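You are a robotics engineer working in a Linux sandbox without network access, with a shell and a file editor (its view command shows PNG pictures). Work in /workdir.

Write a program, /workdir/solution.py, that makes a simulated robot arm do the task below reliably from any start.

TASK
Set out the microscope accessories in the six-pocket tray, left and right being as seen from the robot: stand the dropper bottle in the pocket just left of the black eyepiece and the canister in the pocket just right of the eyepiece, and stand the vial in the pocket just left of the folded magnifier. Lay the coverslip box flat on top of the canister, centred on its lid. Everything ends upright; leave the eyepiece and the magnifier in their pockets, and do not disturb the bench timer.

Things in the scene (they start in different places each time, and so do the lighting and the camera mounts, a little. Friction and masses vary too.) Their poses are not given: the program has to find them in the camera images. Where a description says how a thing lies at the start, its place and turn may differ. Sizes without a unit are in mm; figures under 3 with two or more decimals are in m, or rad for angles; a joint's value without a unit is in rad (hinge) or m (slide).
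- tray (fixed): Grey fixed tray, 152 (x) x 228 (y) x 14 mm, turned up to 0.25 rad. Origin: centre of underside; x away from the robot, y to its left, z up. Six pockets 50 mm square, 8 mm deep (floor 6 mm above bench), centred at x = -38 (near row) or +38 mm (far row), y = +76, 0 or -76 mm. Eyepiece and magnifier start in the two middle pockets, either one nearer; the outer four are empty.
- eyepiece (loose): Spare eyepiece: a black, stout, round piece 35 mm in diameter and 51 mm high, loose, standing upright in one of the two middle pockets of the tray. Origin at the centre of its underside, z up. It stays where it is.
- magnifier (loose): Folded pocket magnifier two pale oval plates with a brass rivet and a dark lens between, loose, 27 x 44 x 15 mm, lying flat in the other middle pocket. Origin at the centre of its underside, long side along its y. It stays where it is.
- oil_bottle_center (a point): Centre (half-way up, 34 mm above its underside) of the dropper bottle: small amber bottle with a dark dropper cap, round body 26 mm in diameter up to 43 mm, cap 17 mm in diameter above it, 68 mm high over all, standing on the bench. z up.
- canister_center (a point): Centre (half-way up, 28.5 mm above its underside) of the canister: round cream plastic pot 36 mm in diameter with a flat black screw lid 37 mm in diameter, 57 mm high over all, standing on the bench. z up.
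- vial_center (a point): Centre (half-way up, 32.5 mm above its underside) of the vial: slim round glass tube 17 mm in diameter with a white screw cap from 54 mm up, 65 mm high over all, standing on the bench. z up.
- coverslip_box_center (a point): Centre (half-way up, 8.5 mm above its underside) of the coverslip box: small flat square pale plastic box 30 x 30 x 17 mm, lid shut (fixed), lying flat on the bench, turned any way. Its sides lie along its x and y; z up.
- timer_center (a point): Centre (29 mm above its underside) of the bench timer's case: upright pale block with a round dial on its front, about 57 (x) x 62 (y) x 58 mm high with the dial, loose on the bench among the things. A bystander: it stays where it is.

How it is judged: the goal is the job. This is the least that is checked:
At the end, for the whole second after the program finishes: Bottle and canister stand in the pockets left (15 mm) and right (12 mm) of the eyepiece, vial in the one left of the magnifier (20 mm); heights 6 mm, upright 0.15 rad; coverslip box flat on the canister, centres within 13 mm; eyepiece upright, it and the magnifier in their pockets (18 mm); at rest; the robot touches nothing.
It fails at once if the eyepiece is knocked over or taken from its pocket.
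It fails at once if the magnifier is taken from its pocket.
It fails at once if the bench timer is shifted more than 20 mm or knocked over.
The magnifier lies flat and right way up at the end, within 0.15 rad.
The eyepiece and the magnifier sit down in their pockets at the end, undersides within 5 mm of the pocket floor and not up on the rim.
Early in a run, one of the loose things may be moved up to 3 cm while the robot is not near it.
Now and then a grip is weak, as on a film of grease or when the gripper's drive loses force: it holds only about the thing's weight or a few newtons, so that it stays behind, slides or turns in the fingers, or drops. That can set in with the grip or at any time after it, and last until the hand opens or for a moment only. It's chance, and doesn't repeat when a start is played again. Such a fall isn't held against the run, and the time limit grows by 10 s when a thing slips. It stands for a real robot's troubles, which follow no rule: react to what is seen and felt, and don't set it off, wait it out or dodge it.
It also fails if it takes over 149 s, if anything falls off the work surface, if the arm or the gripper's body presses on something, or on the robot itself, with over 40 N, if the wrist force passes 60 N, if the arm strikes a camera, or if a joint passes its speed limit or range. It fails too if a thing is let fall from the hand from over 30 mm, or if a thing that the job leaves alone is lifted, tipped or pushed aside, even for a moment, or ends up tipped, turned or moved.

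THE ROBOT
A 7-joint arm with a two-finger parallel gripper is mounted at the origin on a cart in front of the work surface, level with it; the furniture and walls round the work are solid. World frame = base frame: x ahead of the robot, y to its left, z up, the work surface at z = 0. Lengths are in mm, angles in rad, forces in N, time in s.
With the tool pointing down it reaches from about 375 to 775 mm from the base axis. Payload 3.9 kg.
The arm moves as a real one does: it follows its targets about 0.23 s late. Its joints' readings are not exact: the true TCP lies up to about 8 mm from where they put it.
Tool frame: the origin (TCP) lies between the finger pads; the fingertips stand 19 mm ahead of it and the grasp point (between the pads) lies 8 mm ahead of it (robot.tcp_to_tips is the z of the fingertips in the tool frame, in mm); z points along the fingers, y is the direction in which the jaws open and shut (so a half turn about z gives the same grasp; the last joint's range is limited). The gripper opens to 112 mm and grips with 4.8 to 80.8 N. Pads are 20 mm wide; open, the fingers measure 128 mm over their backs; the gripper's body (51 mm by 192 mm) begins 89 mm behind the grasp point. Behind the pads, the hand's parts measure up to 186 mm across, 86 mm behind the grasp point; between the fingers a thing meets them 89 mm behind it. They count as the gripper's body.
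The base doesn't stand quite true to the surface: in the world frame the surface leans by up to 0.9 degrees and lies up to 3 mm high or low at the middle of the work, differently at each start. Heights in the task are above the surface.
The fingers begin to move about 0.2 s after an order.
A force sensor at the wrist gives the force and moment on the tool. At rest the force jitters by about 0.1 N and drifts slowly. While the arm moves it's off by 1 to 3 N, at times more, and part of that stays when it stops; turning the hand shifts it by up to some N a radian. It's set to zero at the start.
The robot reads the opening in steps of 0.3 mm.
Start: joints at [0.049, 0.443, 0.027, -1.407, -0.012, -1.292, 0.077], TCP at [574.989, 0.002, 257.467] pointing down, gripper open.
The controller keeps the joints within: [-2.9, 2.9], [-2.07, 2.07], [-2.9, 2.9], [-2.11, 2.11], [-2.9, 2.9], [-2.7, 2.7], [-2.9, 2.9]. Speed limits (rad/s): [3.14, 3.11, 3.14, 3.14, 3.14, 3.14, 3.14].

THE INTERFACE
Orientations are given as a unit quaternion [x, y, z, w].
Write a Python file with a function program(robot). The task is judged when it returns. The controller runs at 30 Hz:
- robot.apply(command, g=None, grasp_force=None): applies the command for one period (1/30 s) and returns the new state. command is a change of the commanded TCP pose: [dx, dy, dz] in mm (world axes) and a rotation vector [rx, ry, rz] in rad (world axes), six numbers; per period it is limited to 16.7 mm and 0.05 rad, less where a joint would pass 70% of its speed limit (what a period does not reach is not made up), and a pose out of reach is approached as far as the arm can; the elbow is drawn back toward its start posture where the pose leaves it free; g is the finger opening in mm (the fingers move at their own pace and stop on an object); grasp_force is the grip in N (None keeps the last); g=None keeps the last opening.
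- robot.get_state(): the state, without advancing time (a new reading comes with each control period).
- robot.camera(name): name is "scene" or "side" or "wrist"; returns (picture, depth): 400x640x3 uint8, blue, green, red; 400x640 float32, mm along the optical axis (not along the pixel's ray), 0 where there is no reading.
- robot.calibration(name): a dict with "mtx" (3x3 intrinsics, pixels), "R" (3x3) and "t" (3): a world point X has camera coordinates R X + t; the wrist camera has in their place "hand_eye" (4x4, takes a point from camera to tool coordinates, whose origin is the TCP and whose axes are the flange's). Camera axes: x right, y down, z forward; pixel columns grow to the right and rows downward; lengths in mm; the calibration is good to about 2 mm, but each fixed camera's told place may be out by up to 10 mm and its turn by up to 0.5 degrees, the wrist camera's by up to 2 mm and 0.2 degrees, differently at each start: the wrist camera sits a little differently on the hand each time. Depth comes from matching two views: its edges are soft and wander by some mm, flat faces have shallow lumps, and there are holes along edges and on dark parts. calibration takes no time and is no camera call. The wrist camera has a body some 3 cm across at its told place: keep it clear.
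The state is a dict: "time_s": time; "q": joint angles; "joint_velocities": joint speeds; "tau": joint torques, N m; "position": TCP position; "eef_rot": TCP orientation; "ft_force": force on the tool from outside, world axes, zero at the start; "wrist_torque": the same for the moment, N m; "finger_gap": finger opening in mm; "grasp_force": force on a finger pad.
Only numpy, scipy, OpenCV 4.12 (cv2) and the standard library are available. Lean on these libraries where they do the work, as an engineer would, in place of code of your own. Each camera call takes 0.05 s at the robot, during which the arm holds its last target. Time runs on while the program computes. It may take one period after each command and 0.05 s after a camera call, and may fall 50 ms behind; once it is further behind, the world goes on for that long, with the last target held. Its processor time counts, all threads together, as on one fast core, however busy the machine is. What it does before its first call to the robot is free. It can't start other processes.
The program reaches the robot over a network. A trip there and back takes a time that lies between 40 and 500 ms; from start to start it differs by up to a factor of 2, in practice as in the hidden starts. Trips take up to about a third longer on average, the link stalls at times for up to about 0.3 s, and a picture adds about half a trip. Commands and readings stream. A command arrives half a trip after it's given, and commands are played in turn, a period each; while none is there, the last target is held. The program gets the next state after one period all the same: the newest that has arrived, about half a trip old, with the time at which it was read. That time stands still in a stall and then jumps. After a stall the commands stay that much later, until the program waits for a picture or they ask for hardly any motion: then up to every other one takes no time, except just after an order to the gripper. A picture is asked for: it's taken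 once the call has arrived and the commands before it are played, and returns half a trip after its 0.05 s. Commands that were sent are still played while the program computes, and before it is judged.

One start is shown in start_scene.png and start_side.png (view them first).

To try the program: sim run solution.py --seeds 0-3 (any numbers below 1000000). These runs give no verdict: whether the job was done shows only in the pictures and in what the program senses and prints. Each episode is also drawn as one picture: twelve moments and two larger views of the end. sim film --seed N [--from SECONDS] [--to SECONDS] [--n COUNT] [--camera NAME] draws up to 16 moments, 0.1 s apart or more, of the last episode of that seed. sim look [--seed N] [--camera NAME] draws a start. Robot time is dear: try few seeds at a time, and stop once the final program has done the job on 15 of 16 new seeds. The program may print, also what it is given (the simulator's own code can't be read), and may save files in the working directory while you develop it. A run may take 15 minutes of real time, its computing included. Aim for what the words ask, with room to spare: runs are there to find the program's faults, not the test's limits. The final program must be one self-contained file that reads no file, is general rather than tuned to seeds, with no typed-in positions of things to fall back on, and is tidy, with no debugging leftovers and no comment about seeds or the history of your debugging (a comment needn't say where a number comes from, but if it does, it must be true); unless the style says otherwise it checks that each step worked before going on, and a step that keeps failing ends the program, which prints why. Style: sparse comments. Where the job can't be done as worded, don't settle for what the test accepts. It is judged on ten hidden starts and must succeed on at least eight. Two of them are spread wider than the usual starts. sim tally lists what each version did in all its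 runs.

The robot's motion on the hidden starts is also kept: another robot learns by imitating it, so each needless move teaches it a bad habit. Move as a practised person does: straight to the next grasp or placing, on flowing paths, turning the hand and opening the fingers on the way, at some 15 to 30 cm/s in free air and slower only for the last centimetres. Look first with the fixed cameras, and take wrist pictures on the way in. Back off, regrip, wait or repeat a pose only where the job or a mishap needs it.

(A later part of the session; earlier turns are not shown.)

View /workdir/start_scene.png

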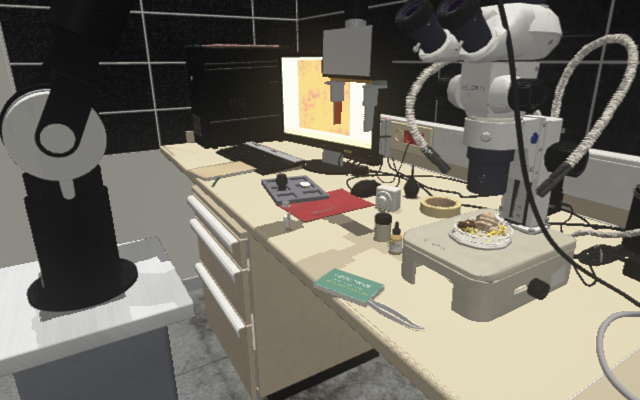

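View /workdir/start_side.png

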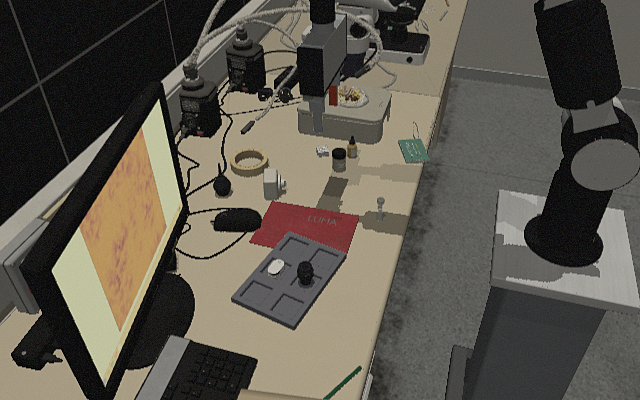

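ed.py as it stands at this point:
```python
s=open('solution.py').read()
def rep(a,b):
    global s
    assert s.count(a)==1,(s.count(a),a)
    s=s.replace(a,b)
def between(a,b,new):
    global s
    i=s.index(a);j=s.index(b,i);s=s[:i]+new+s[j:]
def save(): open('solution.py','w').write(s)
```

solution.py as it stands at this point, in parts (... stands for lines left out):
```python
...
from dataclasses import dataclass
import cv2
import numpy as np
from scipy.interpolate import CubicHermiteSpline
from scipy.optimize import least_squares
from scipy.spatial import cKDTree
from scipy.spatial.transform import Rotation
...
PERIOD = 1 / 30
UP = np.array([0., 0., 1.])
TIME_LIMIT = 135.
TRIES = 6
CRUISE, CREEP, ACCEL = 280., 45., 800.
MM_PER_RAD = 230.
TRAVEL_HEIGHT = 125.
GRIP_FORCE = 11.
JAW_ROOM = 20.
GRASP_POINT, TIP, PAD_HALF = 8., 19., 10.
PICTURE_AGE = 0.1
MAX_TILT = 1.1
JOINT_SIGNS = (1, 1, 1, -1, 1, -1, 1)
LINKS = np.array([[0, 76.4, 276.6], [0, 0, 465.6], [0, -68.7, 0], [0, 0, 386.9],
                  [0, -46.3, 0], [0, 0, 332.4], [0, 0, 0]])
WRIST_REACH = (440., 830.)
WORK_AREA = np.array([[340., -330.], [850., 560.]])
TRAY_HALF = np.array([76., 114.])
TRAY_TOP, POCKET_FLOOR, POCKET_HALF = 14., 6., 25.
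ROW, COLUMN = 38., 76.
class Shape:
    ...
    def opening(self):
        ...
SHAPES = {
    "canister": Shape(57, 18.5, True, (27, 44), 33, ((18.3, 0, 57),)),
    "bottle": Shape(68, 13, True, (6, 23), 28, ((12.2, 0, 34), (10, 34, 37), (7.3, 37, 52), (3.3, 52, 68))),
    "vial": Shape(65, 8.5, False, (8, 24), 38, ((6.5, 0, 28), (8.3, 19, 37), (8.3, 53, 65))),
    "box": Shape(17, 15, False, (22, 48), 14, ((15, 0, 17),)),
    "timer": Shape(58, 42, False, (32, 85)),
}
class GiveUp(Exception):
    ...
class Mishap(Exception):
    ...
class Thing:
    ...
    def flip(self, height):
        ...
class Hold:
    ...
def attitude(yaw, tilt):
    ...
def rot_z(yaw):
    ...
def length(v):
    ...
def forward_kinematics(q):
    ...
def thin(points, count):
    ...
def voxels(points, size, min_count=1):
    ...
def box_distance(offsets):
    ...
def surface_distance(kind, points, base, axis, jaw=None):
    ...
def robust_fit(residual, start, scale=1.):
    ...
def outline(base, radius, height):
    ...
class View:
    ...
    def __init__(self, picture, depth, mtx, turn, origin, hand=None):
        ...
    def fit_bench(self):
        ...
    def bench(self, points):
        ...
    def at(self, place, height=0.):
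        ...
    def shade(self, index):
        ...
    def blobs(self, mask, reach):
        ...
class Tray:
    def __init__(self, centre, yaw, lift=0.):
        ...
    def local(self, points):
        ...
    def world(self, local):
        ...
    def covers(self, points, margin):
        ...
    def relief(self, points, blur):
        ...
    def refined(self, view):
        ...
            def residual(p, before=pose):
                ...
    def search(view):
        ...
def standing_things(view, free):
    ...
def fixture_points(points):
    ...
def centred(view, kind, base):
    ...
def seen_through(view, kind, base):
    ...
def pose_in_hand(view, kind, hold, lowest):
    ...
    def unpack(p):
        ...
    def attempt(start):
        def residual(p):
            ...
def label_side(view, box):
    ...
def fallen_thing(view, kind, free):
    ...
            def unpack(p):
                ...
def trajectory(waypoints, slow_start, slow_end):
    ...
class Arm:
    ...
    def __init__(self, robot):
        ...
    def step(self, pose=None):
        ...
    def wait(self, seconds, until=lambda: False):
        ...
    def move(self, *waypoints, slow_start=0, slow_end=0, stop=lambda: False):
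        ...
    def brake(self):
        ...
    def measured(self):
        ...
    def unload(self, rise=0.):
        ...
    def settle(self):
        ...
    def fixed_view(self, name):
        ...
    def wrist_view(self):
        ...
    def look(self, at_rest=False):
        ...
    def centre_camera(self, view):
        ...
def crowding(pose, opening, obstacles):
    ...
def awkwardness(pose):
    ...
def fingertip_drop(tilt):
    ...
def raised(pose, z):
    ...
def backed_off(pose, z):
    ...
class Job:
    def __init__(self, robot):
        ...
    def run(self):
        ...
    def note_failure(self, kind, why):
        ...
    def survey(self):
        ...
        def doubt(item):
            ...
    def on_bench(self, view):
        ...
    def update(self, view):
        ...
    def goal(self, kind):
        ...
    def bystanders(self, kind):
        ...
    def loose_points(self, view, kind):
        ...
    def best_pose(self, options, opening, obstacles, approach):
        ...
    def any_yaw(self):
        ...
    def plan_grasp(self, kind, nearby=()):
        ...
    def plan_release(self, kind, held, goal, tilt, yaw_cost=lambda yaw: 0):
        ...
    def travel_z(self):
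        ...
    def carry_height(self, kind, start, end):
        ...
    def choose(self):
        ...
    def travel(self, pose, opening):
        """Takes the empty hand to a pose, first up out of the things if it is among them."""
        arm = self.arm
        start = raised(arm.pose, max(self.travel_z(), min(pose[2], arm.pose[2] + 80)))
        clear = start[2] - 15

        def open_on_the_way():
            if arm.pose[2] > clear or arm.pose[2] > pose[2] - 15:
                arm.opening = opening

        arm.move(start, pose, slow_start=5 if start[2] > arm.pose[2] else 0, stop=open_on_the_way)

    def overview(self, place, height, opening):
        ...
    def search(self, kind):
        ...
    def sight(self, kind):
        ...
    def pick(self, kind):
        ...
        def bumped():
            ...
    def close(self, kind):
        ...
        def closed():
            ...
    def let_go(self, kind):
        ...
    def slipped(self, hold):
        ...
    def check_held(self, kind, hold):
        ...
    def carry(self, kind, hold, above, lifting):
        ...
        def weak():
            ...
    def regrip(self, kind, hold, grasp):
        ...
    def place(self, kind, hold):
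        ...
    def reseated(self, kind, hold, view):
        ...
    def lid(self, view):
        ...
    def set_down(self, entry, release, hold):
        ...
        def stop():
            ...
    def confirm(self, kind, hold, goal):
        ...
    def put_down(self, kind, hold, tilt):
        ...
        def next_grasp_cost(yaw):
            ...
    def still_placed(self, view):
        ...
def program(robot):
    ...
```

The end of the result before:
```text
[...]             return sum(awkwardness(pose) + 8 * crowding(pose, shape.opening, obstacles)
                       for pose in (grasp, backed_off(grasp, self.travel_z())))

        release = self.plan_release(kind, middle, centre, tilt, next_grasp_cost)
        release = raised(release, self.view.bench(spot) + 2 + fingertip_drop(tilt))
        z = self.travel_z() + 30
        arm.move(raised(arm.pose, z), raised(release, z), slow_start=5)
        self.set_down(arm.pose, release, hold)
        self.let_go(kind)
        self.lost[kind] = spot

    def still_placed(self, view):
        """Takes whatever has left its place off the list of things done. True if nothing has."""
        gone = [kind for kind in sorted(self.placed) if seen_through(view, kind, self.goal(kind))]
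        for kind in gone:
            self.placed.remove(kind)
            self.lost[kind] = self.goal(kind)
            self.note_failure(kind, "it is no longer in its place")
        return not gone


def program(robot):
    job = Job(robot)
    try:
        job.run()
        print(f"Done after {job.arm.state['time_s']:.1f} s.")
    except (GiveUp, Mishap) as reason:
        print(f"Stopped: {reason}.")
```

```bash
cd /workdir; python3 - <<'E'
from ed import *
rep("""        clear = start[2] - 15

""","\n")
rep("if arm.pose[2] > clear or arm.pose[2] > pose[2] - 15:","if arm.pose[2] > min(start[2], pose[2]) - 15:")
save()
E
(cat solution.py rec_tail.py hook.py; echo 'DROP=("vial","box")') > dev.py
(cat solution.py rec_tail.py; sed "s/S\['n'\]=4/S['n']=1/; s/S\['gap'\]+3/S['gap']+1.0/" hook.py; echo 'DROP=("vial","bottle","canister","box")') > dev2.py
sim run dev.py --seeds 9-11 | grep -v -E 'pose_in_hand| lid '; sim run dev2.py --seeds 13
```

```text
seed 9: stopped at 72.20 s: the force at the wrist passed 60 N (72.2 s, 1.49 s of it while the program computed)
  peaks (forces smoothed over 0.04 s; joint_speed as a share of its limit): {'wrist_N': 62.94, 'joint_speed': 0.56}
  printed:
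        2.21 sight ('bottle', array([ 537.48, -117.02,    5.83]), array([0., 0., 1.]))
        3.61 pick ('bottle', array([ 537.48, -117.02,   41.83,    0.  ,    0.  ]), array([-0.29, -0.  , 37.03]), 0.0, 25.7)
        7.74 set_down (True, array([503.6 , 244.35,  47.21,   0.  ,   0.  ]), array([ 0.55, -0.08,  0.22]), array([551.14, 174.12]), 0.134, 0.1)
        10.53 sight ('canister', array([543.36, -31.55,   4.91]), array([0., 0., 1.]))
        11.89 pick ('canister', array([543.36, -31.55,  45.91,   0.  ,   0.  ]), array([-0.59, -0.  , 41.89]), 0.0, 36.6)
        14.97 set_down (True, array([526.4 ,  91.46,  52.49,   0.  ,   0.  ]), array([ 0.39,  0.89, -0.22]), array([553.26, 171.88]), 0.135, 0.1)
        18.38 sight ('vial', array([ 480.57, -192.11,    6.36]), array([0., 0., 1.]))
        19.74 pick ('vial', array([ 480.57, -192.11,   52.36,    1.57,    0.  ]), array([-0.15,  0.  , 46.66]), 0.0, 16.5)
    DROP vial 20.775
    21.5 s, vial: it slipped out of the fingers
        23.18 fallen_thing (array([523.26, -17.24,  14.08]), array([0.3 , 0.95, 0.  ]))
        24.78 fallen_thing (array([522.34, -18.52,  14.17]), array([ 0.3 ,  0.96, -0.  ]))
        24.78 sight ('vial', array([522.34, -18.52,  14.17]), array([ 0.3 ,  0.96, -0.  ]))
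        26.3 pick ('vial', array([531.96,  12.52,  26.66,   1.27,   0.  ]), array([-32.51,  -0.  ,  13.33]), -1.58, 16.5)
        29.2 set_down (True, array([548.44, -81.31,  26.49,   1.01,  -0.  ]), array([0.6 , 0.46, 1.4 ]), array([554.63, 172.44]), 0.134, 0.2)
    29.6 s, vial: it had to be laid on its side to be taken afresh
        31.15 fallen_thing (array([ 535.03, -107.6 ,   13.99]), array([ 0.53,  0.84, -0.01]))
        33.27 fallen_thing (array([ 532.18, -105.61,   10.43]), array([ 0.53,  0.84, -0.01]))
        33.27 sight ('vial', array([ 532.18, -105.61,   10.43]), array([ 0.53,  0.84, -0.01]))
        34.77 pick ('vial', array([556.83, -66.67,  25.82,   1.01,   0.54]), array([-32.02,  -0.  ,  37.41]), -1.04, 16.3)
        42.23 set_down (True, array([567.03, 271.43,  47.54,  -1.09,  -1.04]), array([1.04, 0.01, 3.6 ]), array([547.47, 176.65]), 0.14, 0.3)
        45.75 sight ('box', array([ 610.77, -178.53,    3.59]), array([0., 0., 1.]))
        47.18 pick ('box', array([ 611.98, -176.97,   27.47,   -2.23,   -0.25]), array([-3.92,  0.  , 23.94]), -0.25, 30.4)
    DROP box 48.4167
    49.1 s, box: it slipped out of the fingers
        50.49 fallen_thing (array([483.  ,  23.88,  19.07]), array([ 0.15,  0.99, -0.03]))
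        52.23 fallen_thing (array([484.59,  25.15,  20.02]), array([ 0.12,  0.99, -0.  ]))
        52.23 sight ('box', array([484.59,  25.15,  20.02]), array([ 0.12,  0.99, -0.  ]))
        53.66 pick ('box', array([485.58,  33.59,  28.  ,  -1.69,  -0.  ]), array([8.49, 0.  , 9.05]), 1.57, 30.4)
        56.92 set_down (True, array([ 537.75, -112.81,   29.04,   -1.16,    0.  ]), array([ 0.56, -0.16,  0.71]), array([552.94, 173.88]), 0.133, 0.1)
    57.3 s, box: it had to be laid on its side to be taken afresh
        59.11 fallen_thing (array([ 541.82, -113.65,   17.69]), array([-0.  , -0.03,  1.  ]))
        60.95 fallen_thing (array([ 537.74, -107.56,   18.15]), array([-0.02,  0.05,  1.  ]))
        60.95 sight ('box', array([ 537.74, -107.56,   18.15]), array([-0.02,  0.05,  1.  ]))
        62.65 pick ('box', array([ 537.74, -107.56,   40.15,   -1.15,    0.  ]), array([-1.39, -0.  , 23.05]), 0.0, 30.4)
        65.38 set_down (False, array([527.54,  91.86,  90.2 ,  -1.15,   0.  ]), array([ 2.23,  0.67, 10.34]), array([553.23, 172.27]), 0.129, 0.2)
        67.72 set_down (False, array([527.18,  90.66,  83.4 ,  -1.15,   0.  ]), array([ 0.2 ,  0.37, 10.02]), array([552.75, 173.46]), 0.131, 0.2)
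        69.97 set_down (False, array([528.57,  89.59,  75.93,  -1.15,   0.  ]), array([ 0.15,  0.4 , 10.04]), array([553.02, 173.27]), 0.131, 0.2)
seed 10: ran (31.32 s, 1.27 s of it while the program computed)
  peaks (forces smoothed over 0.04 s; joint_speed as a share of its limit): {'wrist_N': 2.11, 'joint_speed': 0.36}
  printed:
        2.21 sight ('vial', array([585.63, -73.65,   6.02]), array([0., 0., 1.]))
        3.54 pick ('vial', array([585.63, -73.65,  52.02,   0.  ,   0.  ]), array([-0.53,  0.  , 46.84]), 0.0, 16.5)
    DROP vial 4.7083
    5.5 s, vial: it slipped out of the fingers
        7.28 fallen_thing (array([530.45,  96.18,  16.19]), array([ 0.07, -1.  , -0.03]))
        11.02 fallen_thing None
    11.0 s, vial: it is not where it was last seen
        12.74 fallen_thing (array([532.09,  95.91,  16.83]), array([ 0.08, -1.  , -0.04]))
        14.84 fallen_thing None
    14.8 s, vial: it is not where it was last seen
        16.57 fallen_thing (array([533.03,  95.9 ,  17.19]), array([ 0.06, -1.  , -0.03]))
        18.52 fallen_thing None
    18.5 s, vial: it is not where it was last seen
        20.25 fallen_thing (array([532.49,  95.58,  16.92]), array([ 0.07, -1.  , -0.04]))
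        22.31 fallen_thing None
    22.2 s, vial: it is not where it was last seen
        24.04 fallen_thing (array([532.43,  95.66,  16.54]), array([ 0.07, -1.  , -0.03]))
        26.05 fallen_thing None
    26.0 s, vial: it is not where it was last seen
        27.96 fallen_thing (array([532.81,  95.58,  16.82]), array([ 0.07, -1.  , -0.04]))
        29.91 fallen_thing None
    29.9 s, vial: it is not where it was last seen
    Stopped the vial failed 7 times, last because it is not where it was last seen
    /workdir/d/r_554_212.pkl
seed 11: ran (76.83 s, 1.09 s of it while the program computed)
  peaks (forces smoothed over 0.04 s; joint_speed as a share of its limit): {'wrist_N': 18.56, 'joint_speed': 0.7}
  printed:
        2.15 sight ('bottle', array([660.08, -51.17,   2.81]), array([0., 0., 1.]))
        3.55 pick ('bottle', array([660.08, -51.17,  38.81,   0.  ,   0.  ]), array([-0.66, -0.  , 36.94]), 0.0, 25.7)
    4.8 s, bottle: the grip went weak
        9.93 set_down (True, array([558.5 , 430.2 ,  42.85,   0.  ,   0.  ]), array([ 0.61, -0.1 ,  0.15]), array([576.67, 347.34]), -0.24, 0.1)
        13.44 sight ('vial', array([528.35, -82.29,   0.59]), array([0., 0., 1.]))
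        14.78 pick ('vial', array([528.35, -82.29,  46.59,   0.  ,   0.  ]), array([-0.53, -0.  , 46.89]), 0.0, 16.5)
    DROP vial 15.5083
    16.1 s, vial: it slipped out of the fingers
        17.51 fallen_thing (array([596.81,  53.84,  13.08]), array([ 0.42,  0.91, -0.  ]))
        20.99 fallen_thing (array([595.4 ,  51.1 ,   9.76]), array([0.42, 0.91, 0.01]))
        20.99 sight ('vial', array([595.4 ,  51.1 ,   9.76]), array([0.42, 0.91, 0.01]))
        22.59 pick ('vial', array([614.86,  93.75,  22.61,   1.14,   0.66]), array([-28.94,  -0.  ,  39.05]), -0.91, 16.5)
        28.55 set_down (True, array([631.86, 392.89,  51.85,   1.14,  -0.91]), array([1.43, 0.27, 0.8 ]), array([581.22, 339.61]), -0.25, 0.2)
        32.27 sight ('canister', array([ 499.02, -165.69,    0.82]), array([0., 0., 1.]))
        33.64 pick ('canister', array([ 499.02, -165.69,   41.82,    1.14,    0.  ]), array([ 0.16, -0.  , 41.91]), 0.0, 36.6)
        37.88 set_down (True, array([524.69, 280.68,  47.45,   1.14,   0.  ]), array([ 0.73, -0.56, -0.1 ]), array([579.83, 345.53]), -0.242, 0.1)
        40.67 sight ('box', array([538.75,   6.83,   0.18]), array([0., 0., 1.]))
        42.13 pick ('box', array([538.75,   6.83,  22.18,   0.54,   0.  ]), array([-0.76,  0.  , 22.56]), 0.0, 30.6)
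    DROP box 43.2333
    43.9 s, box: it slipped out of the fingers
        48.06 sight ('box', array([559.62, 216.6 ,  16.56]), array([-0., -0., -1.]))
        51.85 sight ('box', array([562.89, 212.13,  17.64]), array([-0., -0., -1.]))
        53.45 pick ('box', array([561.92, 206.56,  24.15,  -1.74,   0.79]), array([ 0.88, -0.  ,  8.94]), -2.36, 30.6)
        59.55 set_down (False, array([532.53,  -5.32,  23.91,   1.14,  -0.79]), array([ 0.87,  9.14, -2.06]), array([579.57, 347.42]), -0.237, 0.2)
    60.2 s, box: it had to be laid on its side to be taken afresh
        62.38 fallen_thing (array([538.22,  14.42,  15.92]), array([0.43, 0.9 , 0.02]))
        65.79 fallen_thing (array([534.94,  15.74,  11.64]), array([0.49, 0.87, 0.03]))
        65.79 sight ('box', array([534.94,  15.74,  11.64]), array([0.49, 0.87, 0.03]))
        67.39 pick ('box', array([546.52,  36.28,  20.4 ,   1.06,   0.77]), array([-10.71,  -0.  ,  22.88]), -0.77, 30.4)
        73.1 set_down (True, array([526.66, 264.45,  86.87,   1.32,  -0.77]), array([0.72, 0.8 , 0.18]), array([583.89, 338.51]), -0.25, 0.2)
    Done 75.3833
    /workdir/d/r_581_347.pkl
seed 9 drawn, picture: /workdir/pics/film_26_9.png
seed 10 drawn, picture: /workdir/pics/film_26_10.png
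seed 11 drawn, picture: /workdir/pics/film_26_11.png
3 run
seed 13: ran (40.28 s, 0.39 s of it while the program computed)
  peaks (forces smoothed over 0.04 s; joint_speed as a share of its limit): {'wrist_N': 8.89, 'joint_speed': 0.39}
  printed:
        1.79 sight ('bottle', array([512.82,  24.93,   6.9 ]), array([0., 0., 1.]))
        3.19 pick ('bottle', array([512.82,  24.93,  42.9 ,   0.  ,   0.  ]), array([-0.41, -0.  , 36.95]), 0.0, 25.7)
    DROP bottle 4.4583
        5.5 pose_in_hand (array([-1.12,  0.  , 42.69]), 0.023)
        7.73 set_down (True, array([615.31, 334.23,  56.32,   0.  ,   0.  ]), array([ 0.51, -0.27, -1.8 ]), array([567.24, 263.4 ]), -0.122, 0.1)
        8.29 pose_in_hand (array([-1.27,  0.  , 40.81]), 0.015)
        11.19 sight ('vial', array([ 477.56, -144.87,    5.44]), array([0., 0., 1.]))
        12.55 pick ('vial', array([ 477.56, -144.87,   51.44,   -0.26,    0.  ]), array([-0.58,  0.  , 46.85]), 0.0, 16.5)
    DROP vial 13.5083
        15.48 pose_in_hand (array([ 0.48,  0.  , 49.4 ]), 0.03)
        17.28 set_down (True, array([538.13, 342.83,  63.3 ,  -0.26,   0.  ]), array([ 0.76, -0.37, -0.49]), array([566.73, 262.53]), -0.126, 0.1)
        17.93 pose_in_hand (array([ 0.53,  0.  , 49.27]), 0.011)
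        20.76 sight ('canister', array([ 631.03, -129.3 ,    5.36]), array([0., 0., 1.]))
        22.36 pick ('canister', array([ 631.03, -129.3 ,   46.36,   -0.26,    0.  ]), array([-0.61, -0.  , 41.12]), 0.0, 36.6)
    DROP canister 23.5583
        24.79 pose_in_hand (array([-1.08,  0.  , 42.1 ]), 0.001)
        26.71 set_down (True, array([598.58, 181.16,  54.25,  -0.26,   0.  ]), array([ 0.81, -0.74, -0.25]), array([569.56, 261.39]), -0.123, 0.1)
        27.39 pose_in_hand (array([-0.46,  0.  , 41.98]), -0.005)
        29.22 sight ('box', array([585.41, -13.05,   5.62]), array([0., 0., 1.]))
    30.3 s, box: the hand met something on the way down
        31.93 sight ('box', array([585.  , -15.83,   6.85]), array([0., 0., 1.]))
        33.36 pick ('box', array([583.07, -16.25,  30.74,   0.21,  -0.25]), array([-4.37,  0.  , 24.3 ]), -0.25, 30.4)
        35.26 pose_in_hand (array([-4.19,  0.  , 25.58]), -0.246)
        35.26 lid [ 1.95  0.33 -0.45]
        36.82 set_down (True, array([597.83, 181.33,  95.15,   0.21,  -0.25]), array([0.72, 0.06, 0.13]), array([569.21, 261.46]), -0.123, 0.2)
        37.39 pose_in_hand (array([-4.58,  0.  , 25.4 ]), -0.249)
    Done 38.8583
    /workdir/d/r_570_263.pkl
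seed 13 drawn, picture: /workdir/pics/film_27_13.png
1 run
```

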